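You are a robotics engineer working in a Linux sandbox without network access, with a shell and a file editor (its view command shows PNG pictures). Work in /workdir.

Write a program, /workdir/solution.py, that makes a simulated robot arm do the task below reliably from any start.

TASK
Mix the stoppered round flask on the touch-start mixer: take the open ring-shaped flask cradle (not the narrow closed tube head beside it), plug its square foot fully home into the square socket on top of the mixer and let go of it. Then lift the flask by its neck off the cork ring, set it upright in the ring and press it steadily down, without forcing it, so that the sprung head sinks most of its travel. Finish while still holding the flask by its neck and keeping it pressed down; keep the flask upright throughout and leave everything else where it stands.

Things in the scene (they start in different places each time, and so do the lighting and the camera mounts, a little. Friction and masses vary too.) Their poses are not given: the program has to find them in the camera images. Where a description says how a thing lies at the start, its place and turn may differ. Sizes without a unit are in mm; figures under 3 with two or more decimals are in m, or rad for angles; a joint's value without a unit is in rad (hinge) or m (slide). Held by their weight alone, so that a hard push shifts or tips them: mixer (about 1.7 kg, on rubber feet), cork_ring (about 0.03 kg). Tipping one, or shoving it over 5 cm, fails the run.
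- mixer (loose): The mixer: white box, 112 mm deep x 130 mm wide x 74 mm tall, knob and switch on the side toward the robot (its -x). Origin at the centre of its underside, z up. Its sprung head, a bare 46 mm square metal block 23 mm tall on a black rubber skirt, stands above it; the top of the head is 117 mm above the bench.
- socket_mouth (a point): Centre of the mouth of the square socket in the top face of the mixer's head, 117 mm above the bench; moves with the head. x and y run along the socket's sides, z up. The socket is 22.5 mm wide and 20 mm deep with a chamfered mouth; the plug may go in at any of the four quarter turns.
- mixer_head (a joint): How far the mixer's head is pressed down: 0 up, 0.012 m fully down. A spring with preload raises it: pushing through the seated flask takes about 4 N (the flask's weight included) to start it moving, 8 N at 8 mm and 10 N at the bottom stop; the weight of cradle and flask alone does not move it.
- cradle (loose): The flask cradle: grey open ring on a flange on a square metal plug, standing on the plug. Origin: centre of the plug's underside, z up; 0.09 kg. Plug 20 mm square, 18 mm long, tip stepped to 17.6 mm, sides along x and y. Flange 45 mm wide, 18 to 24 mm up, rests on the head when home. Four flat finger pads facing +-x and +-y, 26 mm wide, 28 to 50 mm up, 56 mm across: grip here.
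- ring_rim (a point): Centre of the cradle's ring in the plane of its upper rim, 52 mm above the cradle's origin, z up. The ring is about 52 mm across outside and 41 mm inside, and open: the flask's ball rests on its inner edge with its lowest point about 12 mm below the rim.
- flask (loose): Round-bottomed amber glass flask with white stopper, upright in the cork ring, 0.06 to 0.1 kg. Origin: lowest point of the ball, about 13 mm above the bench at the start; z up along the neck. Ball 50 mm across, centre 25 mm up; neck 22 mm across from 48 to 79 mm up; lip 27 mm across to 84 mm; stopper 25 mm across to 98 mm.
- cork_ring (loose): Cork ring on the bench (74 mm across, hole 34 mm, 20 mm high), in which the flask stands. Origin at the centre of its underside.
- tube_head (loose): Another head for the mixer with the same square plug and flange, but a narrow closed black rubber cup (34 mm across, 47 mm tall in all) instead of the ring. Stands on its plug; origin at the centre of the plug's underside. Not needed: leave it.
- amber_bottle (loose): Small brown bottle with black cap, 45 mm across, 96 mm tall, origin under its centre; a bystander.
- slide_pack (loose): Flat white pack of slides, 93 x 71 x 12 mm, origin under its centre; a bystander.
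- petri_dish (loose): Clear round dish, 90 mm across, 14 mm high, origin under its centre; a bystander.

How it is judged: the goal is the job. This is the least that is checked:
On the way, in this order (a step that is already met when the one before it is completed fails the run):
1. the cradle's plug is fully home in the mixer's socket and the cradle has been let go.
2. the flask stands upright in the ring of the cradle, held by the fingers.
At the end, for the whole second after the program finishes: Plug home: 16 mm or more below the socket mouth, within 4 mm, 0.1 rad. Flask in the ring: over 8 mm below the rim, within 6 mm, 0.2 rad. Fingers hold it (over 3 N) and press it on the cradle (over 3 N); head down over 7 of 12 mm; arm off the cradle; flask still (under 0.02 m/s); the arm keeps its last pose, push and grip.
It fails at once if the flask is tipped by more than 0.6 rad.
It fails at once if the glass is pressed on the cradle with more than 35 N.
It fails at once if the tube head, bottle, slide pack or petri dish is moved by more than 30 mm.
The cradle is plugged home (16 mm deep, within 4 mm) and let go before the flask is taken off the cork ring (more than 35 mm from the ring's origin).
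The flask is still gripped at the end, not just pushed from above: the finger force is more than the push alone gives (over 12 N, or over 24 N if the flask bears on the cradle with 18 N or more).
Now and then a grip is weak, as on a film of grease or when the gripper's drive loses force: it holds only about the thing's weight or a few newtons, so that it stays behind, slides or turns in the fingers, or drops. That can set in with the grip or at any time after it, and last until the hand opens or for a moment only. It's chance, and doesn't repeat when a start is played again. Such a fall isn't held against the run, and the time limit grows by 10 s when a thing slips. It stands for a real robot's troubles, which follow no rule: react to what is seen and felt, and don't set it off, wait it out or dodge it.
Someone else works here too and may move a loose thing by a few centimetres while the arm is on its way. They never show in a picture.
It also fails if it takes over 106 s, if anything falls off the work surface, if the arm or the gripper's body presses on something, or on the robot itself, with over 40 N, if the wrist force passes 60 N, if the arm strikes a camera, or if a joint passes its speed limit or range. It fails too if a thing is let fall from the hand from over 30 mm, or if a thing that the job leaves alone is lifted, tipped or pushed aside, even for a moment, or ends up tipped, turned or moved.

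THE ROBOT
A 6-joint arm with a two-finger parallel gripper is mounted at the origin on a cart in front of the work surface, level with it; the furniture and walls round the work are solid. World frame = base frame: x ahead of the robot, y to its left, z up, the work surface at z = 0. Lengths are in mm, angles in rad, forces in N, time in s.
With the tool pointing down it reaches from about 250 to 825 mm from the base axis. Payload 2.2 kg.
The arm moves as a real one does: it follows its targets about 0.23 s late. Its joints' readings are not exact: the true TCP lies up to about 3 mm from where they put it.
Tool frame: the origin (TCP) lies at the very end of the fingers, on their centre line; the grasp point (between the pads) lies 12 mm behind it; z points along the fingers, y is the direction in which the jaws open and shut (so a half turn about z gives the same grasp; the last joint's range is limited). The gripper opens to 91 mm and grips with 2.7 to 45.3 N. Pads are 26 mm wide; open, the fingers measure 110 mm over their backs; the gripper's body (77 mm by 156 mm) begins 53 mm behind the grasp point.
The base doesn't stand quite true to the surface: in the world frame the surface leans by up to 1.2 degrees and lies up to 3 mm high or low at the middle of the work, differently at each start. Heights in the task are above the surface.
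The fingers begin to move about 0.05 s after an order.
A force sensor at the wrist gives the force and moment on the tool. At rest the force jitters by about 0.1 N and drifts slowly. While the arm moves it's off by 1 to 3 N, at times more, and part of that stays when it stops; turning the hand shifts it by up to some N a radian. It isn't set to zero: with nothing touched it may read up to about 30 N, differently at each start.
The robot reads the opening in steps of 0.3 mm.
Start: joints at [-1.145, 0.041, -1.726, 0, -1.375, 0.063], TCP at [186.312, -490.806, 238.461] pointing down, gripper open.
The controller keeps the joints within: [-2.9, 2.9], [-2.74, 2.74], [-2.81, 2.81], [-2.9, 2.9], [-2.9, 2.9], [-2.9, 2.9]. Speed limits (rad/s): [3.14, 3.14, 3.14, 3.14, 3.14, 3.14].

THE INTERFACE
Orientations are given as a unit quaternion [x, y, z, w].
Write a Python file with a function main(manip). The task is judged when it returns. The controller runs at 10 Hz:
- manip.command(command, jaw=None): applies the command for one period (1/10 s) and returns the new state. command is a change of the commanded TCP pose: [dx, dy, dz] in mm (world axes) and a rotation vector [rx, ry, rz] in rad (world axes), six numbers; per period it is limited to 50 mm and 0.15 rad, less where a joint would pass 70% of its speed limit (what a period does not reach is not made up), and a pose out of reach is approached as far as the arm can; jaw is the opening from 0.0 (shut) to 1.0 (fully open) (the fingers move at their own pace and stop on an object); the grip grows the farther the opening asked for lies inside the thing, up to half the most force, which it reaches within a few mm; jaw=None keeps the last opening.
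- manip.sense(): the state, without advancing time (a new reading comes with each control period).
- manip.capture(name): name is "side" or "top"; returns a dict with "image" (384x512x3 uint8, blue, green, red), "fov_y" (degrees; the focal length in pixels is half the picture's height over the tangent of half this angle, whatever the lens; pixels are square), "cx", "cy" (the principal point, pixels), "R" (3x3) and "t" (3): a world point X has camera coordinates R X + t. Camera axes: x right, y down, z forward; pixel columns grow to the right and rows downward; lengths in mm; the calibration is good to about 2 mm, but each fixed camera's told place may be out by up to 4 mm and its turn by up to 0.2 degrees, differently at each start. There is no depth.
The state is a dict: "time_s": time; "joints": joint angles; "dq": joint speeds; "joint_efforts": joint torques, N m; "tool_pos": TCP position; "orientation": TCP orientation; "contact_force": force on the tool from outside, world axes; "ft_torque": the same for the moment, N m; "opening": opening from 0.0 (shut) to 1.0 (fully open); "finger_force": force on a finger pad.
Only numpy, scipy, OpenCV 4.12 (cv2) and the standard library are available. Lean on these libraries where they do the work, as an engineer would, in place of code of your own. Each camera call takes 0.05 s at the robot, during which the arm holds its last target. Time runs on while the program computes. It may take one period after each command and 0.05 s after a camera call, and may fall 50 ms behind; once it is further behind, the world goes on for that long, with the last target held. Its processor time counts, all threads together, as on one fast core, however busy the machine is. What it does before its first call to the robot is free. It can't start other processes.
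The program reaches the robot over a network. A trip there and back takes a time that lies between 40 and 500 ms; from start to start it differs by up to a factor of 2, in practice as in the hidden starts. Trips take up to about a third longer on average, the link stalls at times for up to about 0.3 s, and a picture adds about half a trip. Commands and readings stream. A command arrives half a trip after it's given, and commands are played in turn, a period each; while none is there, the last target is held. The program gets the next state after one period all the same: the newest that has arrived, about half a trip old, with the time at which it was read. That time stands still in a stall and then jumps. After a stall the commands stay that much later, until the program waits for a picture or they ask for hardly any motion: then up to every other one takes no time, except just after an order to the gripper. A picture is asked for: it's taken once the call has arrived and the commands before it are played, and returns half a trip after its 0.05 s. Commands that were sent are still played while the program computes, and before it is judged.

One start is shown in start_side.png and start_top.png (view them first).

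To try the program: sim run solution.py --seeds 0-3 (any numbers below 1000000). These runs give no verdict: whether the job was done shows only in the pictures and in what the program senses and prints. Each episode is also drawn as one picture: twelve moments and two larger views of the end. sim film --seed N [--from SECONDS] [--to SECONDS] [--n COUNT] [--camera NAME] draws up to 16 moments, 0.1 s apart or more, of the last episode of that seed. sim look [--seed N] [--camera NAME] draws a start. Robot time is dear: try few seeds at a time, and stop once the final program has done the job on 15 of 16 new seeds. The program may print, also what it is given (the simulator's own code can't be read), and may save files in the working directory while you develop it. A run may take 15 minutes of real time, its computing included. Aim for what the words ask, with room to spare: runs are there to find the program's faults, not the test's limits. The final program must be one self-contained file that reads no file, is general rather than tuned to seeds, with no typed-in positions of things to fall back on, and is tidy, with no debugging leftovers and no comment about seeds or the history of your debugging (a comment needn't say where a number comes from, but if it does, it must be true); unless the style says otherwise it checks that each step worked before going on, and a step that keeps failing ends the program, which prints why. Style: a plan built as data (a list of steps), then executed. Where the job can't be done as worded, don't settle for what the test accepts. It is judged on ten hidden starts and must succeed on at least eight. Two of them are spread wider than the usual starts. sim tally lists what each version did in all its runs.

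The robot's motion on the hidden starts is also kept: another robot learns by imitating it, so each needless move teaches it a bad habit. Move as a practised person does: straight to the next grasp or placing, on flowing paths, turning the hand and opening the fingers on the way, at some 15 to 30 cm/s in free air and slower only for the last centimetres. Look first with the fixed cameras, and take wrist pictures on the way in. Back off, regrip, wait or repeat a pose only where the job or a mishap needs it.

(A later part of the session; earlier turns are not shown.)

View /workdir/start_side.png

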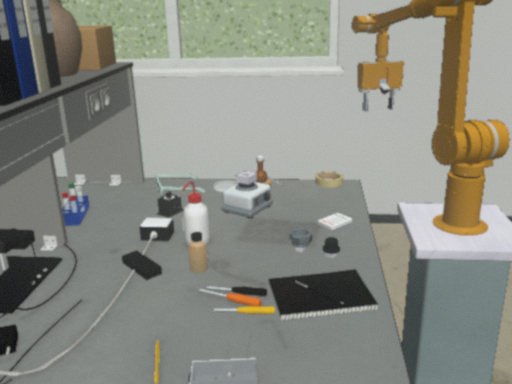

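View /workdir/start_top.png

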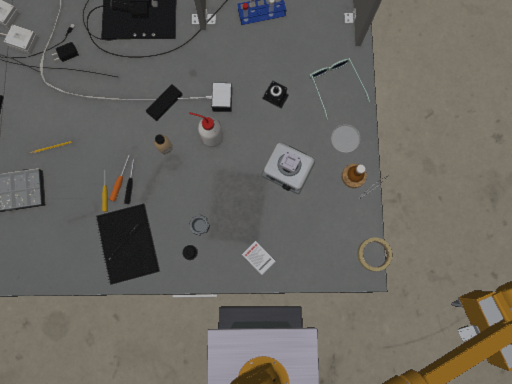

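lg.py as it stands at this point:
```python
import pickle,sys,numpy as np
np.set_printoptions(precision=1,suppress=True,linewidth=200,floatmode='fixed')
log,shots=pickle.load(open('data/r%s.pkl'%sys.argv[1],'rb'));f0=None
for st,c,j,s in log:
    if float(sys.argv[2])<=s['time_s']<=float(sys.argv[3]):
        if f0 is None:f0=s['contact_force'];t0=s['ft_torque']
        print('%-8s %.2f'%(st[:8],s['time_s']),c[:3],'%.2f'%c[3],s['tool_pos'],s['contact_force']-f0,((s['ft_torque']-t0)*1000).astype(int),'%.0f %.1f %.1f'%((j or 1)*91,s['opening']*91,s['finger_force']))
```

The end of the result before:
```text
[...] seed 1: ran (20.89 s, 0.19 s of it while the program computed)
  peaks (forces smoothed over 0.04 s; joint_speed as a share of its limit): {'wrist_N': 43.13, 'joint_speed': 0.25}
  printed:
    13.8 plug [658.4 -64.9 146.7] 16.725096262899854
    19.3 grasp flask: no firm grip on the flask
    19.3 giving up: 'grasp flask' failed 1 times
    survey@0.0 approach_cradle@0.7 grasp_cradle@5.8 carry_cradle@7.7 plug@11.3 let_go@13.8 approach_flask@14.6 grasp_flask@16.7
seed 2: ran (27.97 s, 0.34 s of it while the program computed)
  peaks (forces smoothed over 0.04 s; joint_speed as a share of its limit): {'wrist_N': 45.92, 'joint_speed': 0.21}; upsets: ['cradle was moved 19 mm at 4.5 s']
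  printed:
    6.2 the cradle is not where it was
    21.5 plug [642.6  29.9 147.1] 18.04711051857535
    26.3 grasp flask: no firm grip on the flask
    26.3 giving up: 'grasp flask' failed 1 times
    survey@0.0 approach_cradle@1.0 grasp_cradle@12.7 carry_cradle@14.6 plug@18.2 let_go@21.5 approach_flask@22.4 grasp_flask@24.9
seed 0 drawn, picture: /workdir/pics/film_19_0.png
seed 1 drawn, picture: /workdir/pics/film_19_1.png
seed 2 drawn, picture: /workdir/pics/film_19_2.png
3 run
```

```bash
cd /workdir; python3 lg.py 0 4.5 19.2; echo; python3 lg.py 1 11 14.8; python3 lg.py 2 18 22.5
```

View /workdir/pics/film_19_0.png

```text
approach 4.54 [517.1 285.7  90.1] -0.75 [488.6 224.6 142.8] [0.0 0.0 0.0] [0 0 0] 78 78.0 0.0
approach 4.67 [517.1 285.7  87.2] -0.75 [500.9 253.3 131.9] [-0.5 -1.5  0.5] [ 10 -15  11] 78 78.0 0.0
approach 4.77 [517.1 285.7  86.9] -0.75 [506.4 267.1 120.7] [-1.4 -1.5  0.6] [ 11 -11 -12] 78 78.0 0.0
approach 4.88 [517.1 285.7  86.9] -0.75 [510.0 276.4 107.1] [-0.8 -1.3 -0.0] [14 20 -4] 78 78.0 0.0
approach 4.97 [517.1 285.7  86.9] -0.75 [512.8 280.8  97.9] [-0.7 -1.3 -0.1] [-36   0   7] 78 78.0 0.0
grasp cr 5.82 [517.1 285.7  86.5] -0.75 [517.2 285.3  87.7] [-0.7 -1.0  0.3] [-37  -3  16] 78 78.0 0.0
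grasp cr 5.92 [516.5 285.2  83.7] -0.75 [517.2 285.4  87.7] [-0.7 -1.0  0.3] [-40  -1   2] 78 78.0 0.0
grasp cr 6.02 [515.5 284.4  76.9] -0.75 [517.2 285.4  87.7] [-0.9 -1.0  0.3] [-31  10   8] 78 78.0 0.0
grasp cr 6.12 [514.5 283.6  66.7] -0.75 [517.3 285.4  87.6] [-0.9 -1.1  0.2] [-31  12 -10] 78 78.0 0.0
grasp cr 6.21 [513.9 283.2  55.0] -0.75 [517.7 285.6  87.4] [-1.0 -1.3  0.3] [-44   8   3] 78 78.0 0.0
grasp cr 6.30 [513.7 283.0  44.7] -0.75 [518.6 286.2  86.6] [-1.3 -1.3  0.5] [-51   4  17] 78 78.0 0.0
grasp cr 6.41 [513.7 282.9  37.9] -0.75 [520.1 287.1  83.2] [-0.7 -0.9  0.9] [-17  -3   6] 78 78.0 0.0
grasp cr 6.50 [513.7 282.9  34.9] -0.75 [518.4 286.1  74.9] [-1.6 -1.2  0.3] [-43  16   7] 78 78.0 0.0
grasp cr 6.58 [513.7 282.9  34.6] -0.75 [516.3 284.8  65.7] [-1.4 -1.5  0.2] [-34  16  14] 78 78.0 0.0
grasp cr 6.71 [513.7 282.9  34.6] -0.75 [514.6 283.7  53.0] [-0.4 -1.0  0.6] [-28  -1   3] 78 78.0 0.0
grasp cr 6.80 [513.7 282.9  34.6] -0.75 [514.0 283.3  45.5] [-1.1 -1.2  0.0] [-39  38   9] 78 78.0 0.0
grasp cr 6.91 [513.7 282.9  34.6] -0.75 [513.6 283.1  39.8] [-1.3 -0.8  0.5] [-53  20   9] 42 78.0 0.0
grasp cr 7.02 [513.7 282.9  34.6] -0.75 [513.6 283.1  37.2] [-1.0 -1.1  0.2] [-39   7  16] 42 78.0 0.0
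grasp cr 7.12 [513.7 282.9  34.6] -0.75 [513.7 283.1  36.3] [-1.0 -0.9  0.4] [-32  14 -15] 42 77.7 0.0
grasp cr 7.20 [513.7 282.9  34.6] -0.75 [513.7 283.1  36.0] [-0.9 -0.8  0.3] [-25  -1  -5] 42 71.9 0.0
grasp cr 7.31 [513.7 282.9  34.6] -0.75 [513.7 283.1  35.7] [-0.7 -1.0  0.3] [-39  15 -10] 42 60.6 0.0
grasp cr 7.41 [513.7 282.9  34.6] -0.75 [513.7 283.1  35.7] [-1.0 -1.1  1.0] [-41 -11   5] 42 55.7 22.6
carry cr 7.52 [513.7 282.9  34.9] -0.75 [513.7 283.1  35.7] [-0.8 -1.1  1.3] [-45   9  -9] 42 55.7 22.6
carry cr 7.61 [513.7 282.9  37.8] -0.74 [513.7 283.1  35.7] [-0.9 -1.0  1.7] [-42  34   8] 42 55.7 22.6
carry cr 7.72 [513.7 282.9  45.5] -0.74 [513.7 283.1  35.7] [-0.8 -1.1  2.2] [-54  34  22] 42 55.7 22.6
carry cr 7.81 [513.7 282.9  59.0] -0.73 [513.7 283.1  35.7] [-1.0 -1.2  2.1] [-50  43   6] 42 55.7 22.6
carry cr 7.91 [513.7 282.9  78.4] -0.72 [513.7 283.1  35.7] [-1.0 -1.1  2.2] [-55  42 -15] 42 55.7 22.6
carry cr 7.96 [513.7 282.9 102.7] -0.71 [513.7 283.1  35.7] [-1.0 -1.1  2.2] [-47  23   3] 42 55.7 22.6
carry cr 8.12 [513.7 282.9 129.9] -0.69 [511.4 281.5  38.9] [-1.2 -0.9 -0.9] [-49   5   7] 42 55.7 22.6
carry cr 8.20 [514.8 279.7 157.2] -0.68 [509.4 280.0  46.2] [-1.9 -1.0 -1.5] [-69  41 -16] 42 55.7 22.6
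carry cr 8.30 [519.7 265.7 179.9] -0.66 [509.9 280.1  62.5] [-0.5 -1.4 -1.1] [-34  12  -2] 42 55.7 22.6
carry cr 8.42 [527.9 242.0 190.7] -0.65 [511.5 281.1  87.7] [-1.3 -1.2 -0.4] [-51   5  10] 42 55.7 22.6
carry cr 8.52 [537.0 216.0 192.0] -0.63 [512.0 280.9 111.8] [-1.8 -0.3 -0.8] [-32  23   6] 42 55.7 22.6
carry cr 8.61 [546.1 189.9 192.0] -0.61 [513.4 278.3 135.1] [-1.4 -1.6 -1.5] [10 24  0] 42 55.7 22.6
carry cr 8.72 [555.2 163.8 192.0] -0.60 [517.6 268.5 160.1] [-1.3 -0.8  1.0] [ 2 37  6] 42 55.7 22.6
carry cr 8.82 [564.3 137.7 192.0] -0.58 [524.0 251.6 176.0] [-1.5 -0.4 -0.9] [ 0 47 -5] 42 55.7 22.6
carry cr 8.89 [573.3 111.7 192.0] -0.57 [529.7 235.4 182.7] [-1.8 -1.8 -0.2] [-29  26 -10] 42 55.7 22.6
carry cr 9.01 [582.4  85.6 192.0] -0.55 [539.2 207.1 187.5] [-1.3 -1.2  0.4] [-45  31   2] 42 55.7 22.6
carry cr 9.11 [591.5  59.5 192.0] -0.54 [547.9 181.8 189.0] [-2.2 -1.5 -0.5] [-64   0  -2] 42 55.7 20.1
carry cr 9.21 [600.4  33.9 192.0] -0.52 [556.8 156.1 190.8] [-2.5 -2.3 -1.7] [-52  33  -4] 42 55.7 18.9
carry cr 9.31 [608.4  10.9 191.0] -0.51 [566.1 130.3 193.4] [-1.8 -2.0 -0.8] [-59  33  -8] 42 55.7 18.9
carry cr 9.38 [614.7  -7.1 187.7] -0.50 [573.0 110.9 194.1] [-1.8 -1.6  0.0] [-60  21   8] 42 55.7 18.9
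carry cr 9.45 [618.7 -18.5 181.8] -0.49 [578.9  93.6 194.2] [-1.6 -1.3  0.2] [-53  19 -11] 42 55.7 18.9
carry cr 9.61 [619.9 -21.9 175.3] -0.49 [593.0  53.1 194.2] [-0.4 -1.9  0.9] [-70  32  -1] 42 55.7 18.9
carry cr 9.68 [619.9 -22.0 172.4] -0.48 [599.3  35.0 193.7] [-1.2 -1.9 -0.1] [-91  27 -10] 42 55.7 18.9
carry cr 9.82 [619.9 -22.0 172.0] -0.48 [608.3   7.5 191.0] [-1.5 -1.8 -0.9] [-103    9    2] 42 55.7 18.9
carry cr 9.92 [619.9 -22.0 172.0] -0.48 [611.6  -7.2 186.7] [-2.6 -1.6 -0.9] [-106   77  -15] 42 55.7 18.9
carry cr 9.98 [619.9 -22.0 172.0] -0.48 [614.1 -13.5 183.0] [-2.6 -1.4 -1.0] [-131   13   -6] 42 55.7 18.9
plug     10.88 [619.7 -21.7 166.0] -0.48 [620.0 -22.3 172.9] [-2.0 -1.5 -0.4] [-72  28  -3] 42 55.7 18.9
plug     10.99 [619.7 -21.7 160.0] -0.48 [620.0 -22.3 172.9] [-2.2 -1.3 -0.5] [-54  28  -7] 42 55.7 18.9
plug     11.08 [619.7 -21.7 154.0] -0.48 [620.1 -22.3 172.8] [-2.2 -1.7 -0.6] [-61  57 -16] 42 55.7 18.9
plug     11.14 [619.7 -21.7 150.2] -0.48 [620.5 -22.3 172.6] [-2.6 -1.6 -0.3] [-64  51  -9] 42 55.7 18.9
plug     11.28 [619.7 -21.7 148.6] -0.48 [622.8 -22.3 170.6] [-2.6 -1.5 -0.4] [-81  47  -4] 42 55.7 18.9
plug     11.39 [619.7 -21.7 148.0] -0.48 [623.7 -22.3 165.6] [-2.0 -1.7 -0.3] [-77  35 -18] 42 55.7 18.9
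plug     11.49 [619.7 -21.7 147.7] -0.48 [622.0 -22.3 158.8] [-2.3 -1.3 -1.5] [-67  49 -10] 42 55.7 18.9
plug     11.57 [619.7 -21.7 147.6] -0.48 [620.9 -22.3 154.5] [-2.1 -1.6 -0.7] [-67  39 -15] 42 55.7 18.9
plug     11.65 [619.7 -21.7 146.9] -0.48 [620.5 -22.3 152.1] [-2.0 -1.5 -0.2] [-59  24 -23] 42 55.7 18.9
plug     11.79 [619.7 -21.7 145.2] -0.48 [620.2 -22.3 149.9] [-1.9 -1.6 -0.8] [-76  33 -15] 42 55.7 18.9
plug     11.86 [619.7 -21.7 143.3] -0.48 [620.1 -22.3 149.5] [-2.0 -1.5 -0.4] [-82  43 -18] 42 55.7 18.9
plug     11.98 [619.7 -21.7 142.2] -0.48 [620.0 -22.3 148.9] [-1.7 -1.6 -0.5] [-66  32  -8] 42 55.7 18.9
plug     12.09 [619.7 -21.7 141.4] -0.48 [620.0 -22.3 148.1] [-1.7 -1.5 -0.4] [-62  27  -1] 42 55.7 18.9
plug     12.19 [619.7 -21.7 140.6] -0.48 [619.9 -22.3 146.8] [-2.0 -1.7 -0.6] [-59  28   8] 42 55.7 18.9
plug     12.25 [619.7 -21.7 139.5] -0.48 [619.9 -22.3 145.9] [-2.0 -1.2 -0.5] [-50  51   4] 42 55.7 18.9
plug     12.39 [619.7 -21.7 138.5] -0.48 [619.8 -22.3 143.8] [-2.2 -1.4 -0.6] [-64  28  -7] 42 55.7 18.9
plug     12.47 [619.7 -21.7 136.9] -0.48 [619.8 -22.3 143.0] [-2.2 -1.2 -0.4] [-75  39 -13] 42 55.7 18.9
plug     12.58 [619.7 -21.7 135.8] -0.48 [619.8 -22.3 142.0] [-1.9 -1.4 -0.5] [-70  32  -7] 42 55.7 18.9
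plug     12.69 [619.7 -21.7 134.7] -0.48 [619.8 -22.3 141.0] [-2.1 -1.6 -0.5] [-79  29 -11] 42 55.7 18.9
plug     12.77 [619.7 -21.7 133.7] -0.48 [619.9 -22.3 140.2] [-2.1 -1.5 -0.4] [-80  25   5] 42 55.7 18.9
plug     12.88 [619.7 -21.7 132.8] -0.48 [619.8 -22.3 138.8] [-2.2 -1.4 -0.4] [-91  17  -1] 42 55.7 18.9
plug     12.99 [619.7 -21.7 131.6] -0.48 [619.8 -22.3 137.4] [-2.0 -1.8 -0.3] [-71  25  -5] 42 55.7 18.9
plug     13.08 [619.7 -21.7 130.3] -0.48 [619.8 -22.3 136.3] [-1.7 -1.5 -0.2] [-71  28 -23] 42 55.7 18.9
plug     13.16 [619.7 -21.7 129.1] -0.48 [619.8 -22.3 135.5] [-2.0 -1.6 -0.4] [-54  16 -20] 42 55.7 18.9
plug     13.27 [619.7 -21.7 128.1] -0.48 [619.8 -22.3 134.4] [-2.3 -1.5 -0.6] [-68  29  -4] 42 55.7 18.9
plug     13.39 [619.7 -21.7 127.1] -0.48 [619.8 -22.3 133.1] [-1.9 -1.6 -0.4] [-68  33 -10] 42 55.7 18.9
plug     13.48 [619.7 -21.7 126.2] -0.48 [619.8 -22.3 132.0] [-2.6 -1.2  0.6] [-50  39 -13] 42 55.7 18.9
plug     13.56 [619.7 -21.7 125.8] -0.48 [620.0 -22.3 131.6] [-2.8 -1.8  2.3] [-93 123  -2] 42 55.7 18.9
plug     13.68 [619.7 -21.7 125.7] -0.48 [620.2 -22.3 130.4] [-2.1 -2.0  2.2] [-133   57   -7] 42 55.7 18.9
let go   13.78 [619.7 -21.7 126.6] -0.48 [620.2 -22.3 129.1] [-2.0 -1.7  2.3] [-72  22   1] 42 55.7 18.9
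let go   13.89 [619.7 -21.7 130.1] -0.48 [620.1 -22.3 128.0] [-1.9 -1.3  2.0] [ 17 -14   0] 42 55.7 18.9
let go   13.99 [619.7 -21.7 131.0] -0.48 [620.0 -22.3 127.3] [-2.0 -1.2  2.4] [ 45 -26   1] 42 55.7 18.9
let go   14.09 [619.7 -21.7 131.0] -0.48 [620.0 -22.3 127.0] [-1.7 -1.1  1.9] [ 65 -61 -17] 78 55.7 18.9
let go   14.19 [619.7 -21.7 131.0] -0.48 [620.0 -22.3 127.0] [-1.7 -1.1  2.1] [ 58 -74 -18] 78 55.7 18.9
let go   14.28 [619.7 -21.7 131.0] -0.48 [620.0 -22.3 127.0] [-1.7 -1.2  2.1] [ 35 -66  -4] 78 55.7 18.9
let go   14.39 [619.7 -21.7 131.0] -0.48 [619.0 -22.0 126.9] [-2.2 -1.6  0.1] [-72  40 -21] 78 63.3 0.0
approach 14.45 [619.7 -21.7 131.3] -0.48 [618.5 -22.0 126.9] [-2.2 -1.6  0.1] [-68  14   7] 52 69.4 0.0
approach 14.59 [619.7 -21.7 134.2] -0.48 [617.9 -22.0 127.2] [-2.0 -1.5  0.2] [-72  35   2] 52 77.4 0.0
approach 14.68 [619.3 -21.9 141.6] -0.48 [617.8 -22.0 128.1] [-2.1 -1.4  0.2] [-70  20  -7] 52 78.0 0.0
approach 14.77 [615.9 -23.7 154.2] -0.48 [617.8 -22.0 128.8] [-1.9 -1.4  0.5] [-70  33   6] 52 72.8 0.0
approach 14.89 [604.0 -30.0 167.5] -0.48 [617.9 -22.0 130.1] [-2.2 -1.8  0.2] [-81  40  -8] 52 59.7 0.0
approach 14.98 [584.0 -40.6 174.7] -0.48 [618.5 -21.9 132.9] [-2.4 -1.4 -1.0] [-67  24   3] 52 55.7 22.6
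approach 15.08 [560.3 -53.2 176.0] -0.48 [618.3 -22.0 138.6] [-2.3 -1.0 -0.9] [-78  14   9] 52 55.7 22.6
approach 15.18 [536.0 -66.1 176.0] -0.48 [616.3 -22.1 148.4] [-2.0 -0.3 -1.2] [  6  39 -15] 52 55.7 22.6
approach 15.27 [511.8 -78.9 176.0] -0.48 [613.6 -24.8 161.4] [-0.9 -1.0 -0.2] [-28 -51   4] 52 55.7 22.6
approach 15.37 [487.6 -91.8 176.0] -0.48 [602.3 -32.1 173.2] [-1.1 -1.7 -0.2] [-40 -13  -5] 52 55.7 22.6
approach 15.48 [ 463.8 -104.4  175.8] -0.48 [580.1 -44.4 179.7] [-2.0 -1.4  0.4] [-53  15   9] 52 55.7 22.6
approach 15.57 [ 442.8 -115.5  173.3] -0.48 [559.3 -55.5 182.0] [-2.2 -2.3 -0.0] [-77  39  -9] 52 55.7 22.6
approach 15.68 [ 427.0 -123.9  166.6] -0.48 [533.0 -69.3 183.2] [-1.1 -1.8 -1.0] [-53  35  -1] 52 55.7 22.6
approach 15.78 [ 419.4 -127.9  156.8] -0.48 [508.5 -82.1 183.7] [-1.2 -1.0 -0.5] [-66  35  -2] 52 55.7 22.6
approach 15.88 [ 418.2 -128.6  149.5] -0.48 [485.2 -94.9 183.5] [-1.3 -1.5 -0.7] [-75  42 -11] 52 55.7 22.6
approach 15.97 [ 418.2 -128.6  146.6] -0.48 [ 465.3 -105.6  182.0] [-2.3 -1.3 -0.6] [-78  63 -16] 52 55.7 22.6
approach 16.06 [ 418.2 -128.6  146.3] -0.48 [ 449.7 -113.9  178.6] [-1.8 -2.2 -0.1] [-79  75   9] 52 55.7 22.6
grasp fl 16.59 [ 418.2 -128.6  146.0] -0.48 [ 419.3 -128.5  149.0] [-2.2 -1.7 -0.7] [-76  26   0] 52 55.7 22.6
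grasp fl 16.70 [ 418.2 -128.6  143.6] -0.48 [ 418.9 -128.7  148.2] [-2.2 -1.4 -0.6] [-58  42   7] 52 55.7 22.6
grasp fl 16.80 [ 418.2 -128.7  137.5] -0.48 [ 418.7 -128.9  147.8] [-1.9 -1.5 -0.4] [-70  34  17] 52 55.7 22.6
grasp fl 16.91 [ 418.3 -128.9  127.5] -0.48 [ 418.6 -128.9  147.5] [-1.8 -1.6 -0.4] [-79  19 -12] 52 55.7 22.6
grasp fl 17.01 [ 418.3 -129.0  114.5] -0.48 [ 418.7 -129.0  146.9] [-1.9 -1.8 -0.3] [-72  30  -6] 52 55.7 22.6
grasp fl 17.08 [ 418.4 -129.2  100.4] -0.48 [ 418.9 -129.1  145.7] [-1.9 -1.7  0.3] [-76  42   7] 52 55.7 22.6
grasp fl 17.21 [ 418.4 -129.2   87.4] -0.48 [ 419.4 -129.4  140.2] [-3.1 -1.3 19.9] [ 31 319   4] 52 55.7 22.6
grasp fl 17.31 [ 418.4 -129.3   77.4] -0.48 [ 423.7 -131.0  137.7] [-5.4 -0.4 37.0] [217 572 -19] 52 55.7 22.6
grasp fl 17.37 [ 418.4 -129.3   71.4] -0.48 [ 427.1 -132.1  134.9] [-3.1 -1.7 42.8] [-121  163  -24] 52 55.7 22.6
grasp fl 17.51 [ 418.4 -129.3   68.9] -0.48 [ 431.8 -133.9  121.2] [ 1.4 -2.6 43.6] [-405 -821  -20] 52 55.4 22.5
grasp fl 17.60 [ 418.4 -129.3   68.7] -0.48 [ 432.8 -134.4  110.5] [ 1.5 -2.6 44.2] [-447 -768   -5] 52 54.8 22.6
grasp fl 17.69 [ 418.4 -129.3   68.7] -0.48 [ 432.9 -134.4  100.6] [ 1.6 -2.2 44.3] [-318 -930   -9] 52 54.5 22.5
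grasp fl 17.79 [ 418.4 -129.3   68.7] -0.48 [ 427.5 -133.0   87.8] [-1.6 -2.4  5.0] [-94  46   6] 52 52.6 0.0
grasp fl 17.90 [ 418.4 -129.3   68.7] -0.48 [ 418.1 -130.9   73.7] [-2.5 -1.0 -0.7] [-71  76 -11] 12 52.0 0.0
grasp fl 17.99 [ 418.4 -129.3   68.7] -0.48 [ 417.9 -130.3   70.9] [-2.2 -1.3  0.4] [-65  34   2] 12 52.0 0.0
grasp fl 18.08 [ 418.4 -129.3   68.7] -0.48 [ 418.3 -130.2   70.3] [-1.8 -1.5  0.3] [-78  22  -7] 12 51.7 0.0
grasp fl 18.19 [ 418.4 -129.3   68.7] -0.48 [ 418.5 -130.0   69.9] [-2.1 -1.7  0.4] [-70  26  -1] 12 43.4 0.0
grasp fl 18.27 [ 418.4 -129.3   68.7] -0.48 [ 418.6 -129.9   69.8] [-2.1 -1.6  0.3] [-76  32  -4] 12 34.6 0.0
grasp fl 18.38 [ 418.4 -129.3   68.7] -0.48 [ 418.6 -129.8   69.7] [-2.1 -1.5  0.5] [-75  21  -4] 12 23.6 0.0
grasp fl 18.50 [ 418.4 -129.3   68.7] -0.48 [ 418.6 -129.8   69.6] [-2.1 -1.8  0.5] [-83  36   7] 12 13.2 0.0
grasp fl 18.58 [ 418.4 -129.3   68.7] -0.48 [ 418.6 -129.7   69.6] [-2.0 -1.7  0.5] [-84  31  -5] 12 12.2 0.0
grasp fl 18.65 [ 418.4 -129.3   68.7] -0.48 [ 418.6 -129.7   69.6] [-2.0 -1.5  0.3] [-70  18 -17] 12 11.9 0.0
grasp fl 18.77 [ 418.4 -129.3   68.7] -0.48 [ 418.6 -129.7   69.6] [-2.1 -1.7  0.4] [-63  30  -7] 12 11.9 0.0
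grasp fl 18.90 [ 418.4 -129.3   68.7] -0.48 [ 418.6 -129.7   69.6] [-2.0 -1.7  0.3] [-70  12 -22] 12 11.9 0.0
grasp fl 19.00 [ 418.4 -129.3   68.7] -0.48 [ 418.6 -129.7   69.6] [-2.1 -1.9  0.5] [-71  26   3] 12 11.9 0.0
grasp fl 19.11 [ 418.4 -129.3   68.7] -0.48 [ 418.6 -129.7   69.5] [-2.0 -1.8  0.5] [-68  35  -1] 12 11.9 0.0
grasp fl 19.15 [ 418.4 -129.3   68.7] -0.48 [ 418.6 -129.7   69.6] [-1.8 -1.7  0.4] [-73  35 -22] 12 11.9 0.0

plug     11.34 [658.4 -64.8 163.7] 0.30 [658.7 -63.0 170.6] [0.0 0.0 0.0] [0 0 0] 42 55.7 22.6
plug     11.46 [658.4 -64.9 157.7] 0.30 [658.7 -63.1 170.5] [0.1 0.1 0.2] [-12 -15   3] 42 55.7 22.6
plug     11.54 [658.4 -64.9 151.7] 0.30 [658.8 -63.2 170.5] [-0.2  0.1  0.3] [2 2 4] 42 55.7 22.6
plug     11.65 [658.4 -64.9 146.3] 0.30 [659.9 -63.9 169.6] [-0.1 -0.2  0.3] [ 2 14  7] 42 55.7 22.6
plug     11.75 [658.4 -64.9 144.1] 0.30 [661.8 -64.7 167.6] [ 0.1 -0.0  0.3] [-9  4  3] 42 55.7 22.6
plug     11.85 [658.4 -64.9 143.3] 0.30 [662.2 -65.2 163.1] [-0.2 -0.1  1.1] [ -6  -5 -10] 42 55.7 22.6
plug     11.95 [658.4 -64.9 142.9] 0.30 [660.7 -65.2 155.9] [ 0.3 -0.2  0.4] [-2  0 16] 42 55.7 22.6
plug     12.07 [658.4 -64.9 142.8] 0.30 [659.3 -65.2 149.5] [ 0.2 -0.0 -0.2] [-15   6  -1] 42 55.7 22.6
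plug     12.12 [658.4 -64.9 142.0] 0.30 [659.1 -65.2 147.9] [ 0.2  0.2 -0.2] [-13 -11  -5] 42 55.7 22.6
plug     12.25 [658.4 -64.9 140.7] 0.30 [658.8 -65.2 145.4] [0.1 0.2 0.2] [9 0 8] 42 55.7 22.6
plug     12.37 [658.4 -64.9 138.7] 0.30 [658.8 -65.2 144.5] [-0.0 -0.0  0.1] [-1 -7 -6] 42 55.7 22.6
plug     12.44 [658.4 -64.9 137.4] 0.30 [658.7 -65.2 144.0] [ 0.1 -0.2  0.5] [-12  -5  11] 42 55.7 22.6
plug     12.55 [658.4 -64.9 136.5] 0.30 [658.7 -65.2 143.0] [0.2 0.1 0.6] [ -3 -20  -4] 42 55.7 22.6
plug     12.63 [658.4 -64.9 135.6] 0.30 [658.7 -65.2 142.0] [-0.0  0.1  0.7] [ 5 -2 20] 42 55.7 22.6
plug     12.77 [658.4 -64.9 134.6] 0.30 [658.5 -65.2 139.9] [-0.3 -0.2  0.5] [ 10 -23  -4] 42 55.7 22.6
plug     12.83 [658.4 -64.9 133.0] 0.30 [658.5 -65.2 139.0] [ 0.1 -0.0  0.2] [ -6  -8 -10] 42 55.7 22.6
plug     12.97 [658.4 -64.9 131.8] 0.30 [658.5 -65.2 137.7] [0.2 0.1 0.3] [-7  9  7] 42 55.7 22.6
plug     13.06 [658.4 -64.9 130.5] 0.30 [658.5 -65.2 136.9] [-0.1 -0.0  0.3] [3 2 0] 42 55.7 22.6
plug     13.16 [658.4 -64.9 129.5] 0.30 [658.6 -65.2 135.8] [-0.2 -0.0  0.3] [-18 -11   5] 42 55.7 22.6
plug     13.21 [658.4 -64.9 128.5] 0.30 [658.6 -65.2 135.1] [0.0 0.0 0.7] [-10 -18  -1] 42 55.7 22.6
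plug     13.36 [658.4 -64.9 127.7] 0.30 [658.5 -65.2 133.2] [0.2 0.0 0.3] [-15  -4   8] 42 55.7 22.6
plug     13.46 [658.4 -64.9 126.2] 0.30 [658.5 -65.2 132.0] [ 0.2 -0.0  0.4] [ 4 -4  8] 42 55.7 22.6
plug     13.56 [658.4 -64.9 124.8] 0.30 [658.5 -65.2 130.8] [0.1 0.0 0.4] [-5  0  0] 42 55.7 22.6
plug     13.64 [658.4 -64.9 123.6] 0.30 [658.5 -65.2 130.0] [ 0.1  0.0 -0.0] [ 6 -6 -9] 42 55.7 22.6
plug     13.76 [658.4 -64.9 122.6] 0.30 [658.6 -65.2 129.0] [-0.6  0.3  3.8] [ 75 140   0] 42 55.7 22.6
plug     13.83 [658.4 -64.9 122.3] 0.30 [658.9 -65.2 129.0] [-0.6  0.1  5.1] [113 228   9] 42 55.7 22.6
let go   13.96 [658.4 -64.9 123.4] 0.30 [659.4 -65.2 127.9] [-0.8  0.5  5.9] [146 166 -11] 42 55.7 22.6
let go   14.06 [658.4 -64.9 127.9] 0.30 [659.3 -65.2 126.2] [0.2 0.2 6.5] [127  31  -2] 42 55.7 22.6
let go   14.13 [658.4 -64.9 129.0] 0.30 [659.3 -65.2 125.5] [-0.2  0.3  6.9] [141  78   5] 42 55.7 22.6
let go   14.27 [658.4 -64.9 129.0] 0.30 [659.3 -65.2 125.0] [0.0 0.3 6.9] [165  73 -14] 78 55.7 22.6
let go   14.36 [658.4 -64.9 129.0] 0.30 [659.3 -65.2 125.0] [-0.2  0.3  7.1] [159  83   7] 78 55.7 22.6
let go   14.41 [658.4 -64.9 129.0] 0.30 [659.3 -65.2 125.0] [-0.1  0.4  6.9] [144  82   0] 78 55.7 22.6
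let go   14.55 [658.4 -64.9 129.0] 0.30 [658.5 -65.2 124.7] [-0.3  0.2  0.3] [-18   8  18] 78 64.2 0.0
approach 14.65 [658.4 -64.9 129.3] 0.30 [657.5 -65.2 124.8] [ 0.3 -0.1  1.5] [ -1 -16   5] 52 74.6 0.0
approach 14.77 [658.4 -64.9 132.2] 0.30 [656.8 -65.1 124.8] [0.3 0.1 1.0] [-12   5  -4] 52 77.7 0.0
plug     18.23 [642.6  29.9 163.6] -0.41 [643.4  28.7 170.5] [0.0 0.0 0.0] [0 0 0] 42 55.7 22.6
plug     18.38 [642.6  29.9 157.6] -0.41 [643.4  28.7 170.5] [ 0.1 -0.1  0.0] [-6  0 -4] 42 55.7 22.6
plug     18.49 [642.6  29.9 151.6] -0.41 [643.4  28.7 170.5] [-0.1 -0.0  0.0] [-6  4 -8] 42 55.7 22.6
plug     18.55 [642.6  29.9 146.5] -0.41 [643.4  28.7 170.5] [-0.1  0.3 -0.1] [-19  -4  13] 42 55.7 22.6
plug     18.67 [642.6  29.9 144.5] -0.41 [643.5  28.7 168.9] [ 0.4 -0.2  0.1] [-17   8  -9] 42 55.7 22.6
plug     18.79 [642.6  29.9 143.7] -0.41 [643.0  28.7 165.4] [0.1 0.4 0.3] [-7  3 16] 42 55.7 22.6
plug     18.85 [642.6  29.9 143.3] -0.41 [643.0  28.7 163.4] [ 0.4  0.2 -0.1] [ -6   2 -13] 42 55.7 22.6
plug     18.97 [642.6  29.9 143.2] -0.41 [642.9  28.7 157.8] [ 0.1  0.4 -0.3] [-8 -9  6] 42 55.7 22.6
plug     18.97 [642.6  29.9 143.2] -0.41 [642.9  28.7 157.8] [ 0.1  0.4 -0.3] [-8 -9  6] 42 55.7 22.6
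plug     19.20 [642.6  29.9 143.1] -0.41 [642.6  28.6 147.7] [-0.3 -0.2 -0.2] [-15   0  -8] 42 55.7 22.6
plug     19.26 [642.6  29.9 141.1] -0.41 [642.6  28.6 146.5] [-0.2 -0.3 -0.1] [-3  3 -1] 42 55.7 22.6
plug     19.38 [642.6  29.9 139.5] -0.41 [642.7  28.7 145.1] [ 0.2 -0.1 -0.4] [-5 11  5] 42 55.7 22.6
plug     19.49 [642.6  29.9 138.1] -0.41 [642.8  28.7 144.6] [-0.1  0.0 -0.3] [-3  0  2] 42 55.7 22.6
plug     19.59 [642.6  29.9 137.2] -0.41 [642.8  28.7 144.3] [-0.3 -0.1 -0.2] [-8 14 -5] 42 55.7 22.6
plug     19.66 [642.6  29.9 136.7] -0.41 [642.8  28.7 144.2] [ 0.0  0.0 -0.1] [-15  12  -3] 42 55.7 22.6
plug     19.79 [642.6  29.9 136.4] -0.41 [642.9  28.7 143.4] [-0.1  0.2  0.1] [-5  8  1] 42 55.7 22.6
plug     19.89 [642.6  29.9 135.8] -0.41 [642.8  28.7 142.0] [-0.4  0.1 -0.3] [ -8  20 -12] 42 55.7 22.6
plug     19.99 [642.6  29.9 134.7] -0.41 [642.7  29.0 140.5] [-0.1 -0.1 -0.3] [ 0 20 -8] 42 55.7 22.6
plug     20.07 [642.6  29.9 133.4] -0.41 [642.7  29.2 139.5] [-0.0  0.0  0.0] [ 0 -8 -4] 42 55.7 22.6
plug     20.19 [642.6  29.9 132.2] -0.41 [642.7  29.4 138.3] [-0.0  0.1 -0.2] [-16 -18   1] 42 55.7 22.6
plug     20.29 [642.6  29.9 131.1] -0.41 [642.7  29.5 137.7] [-0.2 -0.2 -0.2] [-19  -3  -3] 42 55.7 22.6
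plug     20.39 [642.6  29.9 130.3] -0.41 [642.7  29.5 137.2] [-0.1  0.1 -0.3] [-15   9  -1] 42 55.7 22.6
plug     20.48 [642.6  29.9 129.6] -0.41 [642.8  29.5 136.7] [ 0.1  0.0 -0.0] [-20   3   2] 42 55.7 22.6
plug     20.59 [642.6  29.9 129.1] -0.41 [642.8  29.5 135.5] [-0.0 -0.1 -0.1] [ -8   7 -27] 42 55.7 22.6
plug     20.68 [642.6  29.9 128.1] -0.41 [642.7  29.5 134.5] [-0.0  0.2 -0.2] [-10  -1   8] 42 55.7 22.6
plug     20.77 [642.6  29.9 127.2] -0.41 [642.7  29.5 133.5] [ 0.2  0.1 -0.1] [-18   3  -4] 42 55.7 22.6
plug     20.85 [642.6  29.9 126.1] -0.41 [642.7  29.5 132.6] [-0.1 -0.1 -0.1] [ -1 -14  -3] 42 55.7 22.6
plug     20.98 [642.6  29.9 125.2] -0.41 [642.7  29.5 131.4] [ 0.1 -0.1 -0.2] [-4 -3  7] 42 55.7 22.6
plug     21.07 [642.6  29.9 124.1] -0.41 [642.7  29.5 130.8] [-0.1  0.3 -0.0] [ -9  -4 -10] 42 55.7 22.6
plug     21.18 [642.6  29.9 123.3] -0.41 [642.7  29.5 130.0] [-0.2  0.2  0.1] [-6  2 -7] 42 55.7 22.6
plug     21.28 [642.6  29.9 122.5] -0.41 [642.7  29.5 129.1] [-0.2  0.2 -0.1] [-24  -4  -9] 42 55.7 22.6
plug     21.38 [642.6  29.9 121.7] -0.41 [642.8  29.5 128.9] [-1.1  0.2  3.9] [  9 251  11] 42 55.7 22.6
plug     21.47 [642.6  29.9 121.4] -0.41 [643.3  29.5 128.7] [-1.5 -0.1  5.0] [  3 343  11] 42 55.7 22.6
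let go   21.59 [642.6  29.9 122.5] -0.41 [643.5  29.6 127.3] [-0.6 -0.1  5.8] [ 72 172 -11] 42 55.7 22.6
let go   21.68 [642.6  29.9 127.0] -0.41 [643.5  29.6 126.3] [-0.2  0.2  6.4] [126 105 -11] 42 55.7 22.6
let go   21.77 [642.6  29.9 128.1] -0.41 [643.5  29.6 125.5] [-0.4  0.4  6.8] [149 145  -5] 42 55.7 22.6
let go   21.82 [642.6  29.9 128.1] -0.41 [643.5  29.6 125.2] [-0.1  0.4  6.8] [142 162   8] 78 55.7 22.6
let go   21.92 [642.6  29.9 128.1] -0.41 [643.5  29.6 124.5] [-0.2  0.2  7.3] [161 200   0] 78 55.7 22.6
let go   22.02 [642.6  29.9 128.1] -0.41 [643.5  29.6 124.0] [-0.5  0.2  7.4] [188 192  -8] 78 55.7 22.6
let go   22.12 [642.6  29.9 128.1] -0.41 [643.5  29.6 124.0] [-0.4 -0.4  7.5] [ -5 182  14] 78 55.7 22.6
let go   22.27 [642.6  29.9 128.1] -0.41 [643.2  29.6 123.6] [-0.8 -0.2 -0.2] [ 0 77  0] 78 57.5 0.0
let go   22.40 [642.6  29.9 128.1] -0.41 [642.0  29.5 123.7] [-0.1 -0.2  0.8] [-12   7   9] 78 69.4 0.0
approach 22.48 [642.6  29.9 128.4] -0.41 [641.4  29.4 123.7] [-0.2 -0.2  0.5] [-17  -4  -8] 52 75.9 0.0
```

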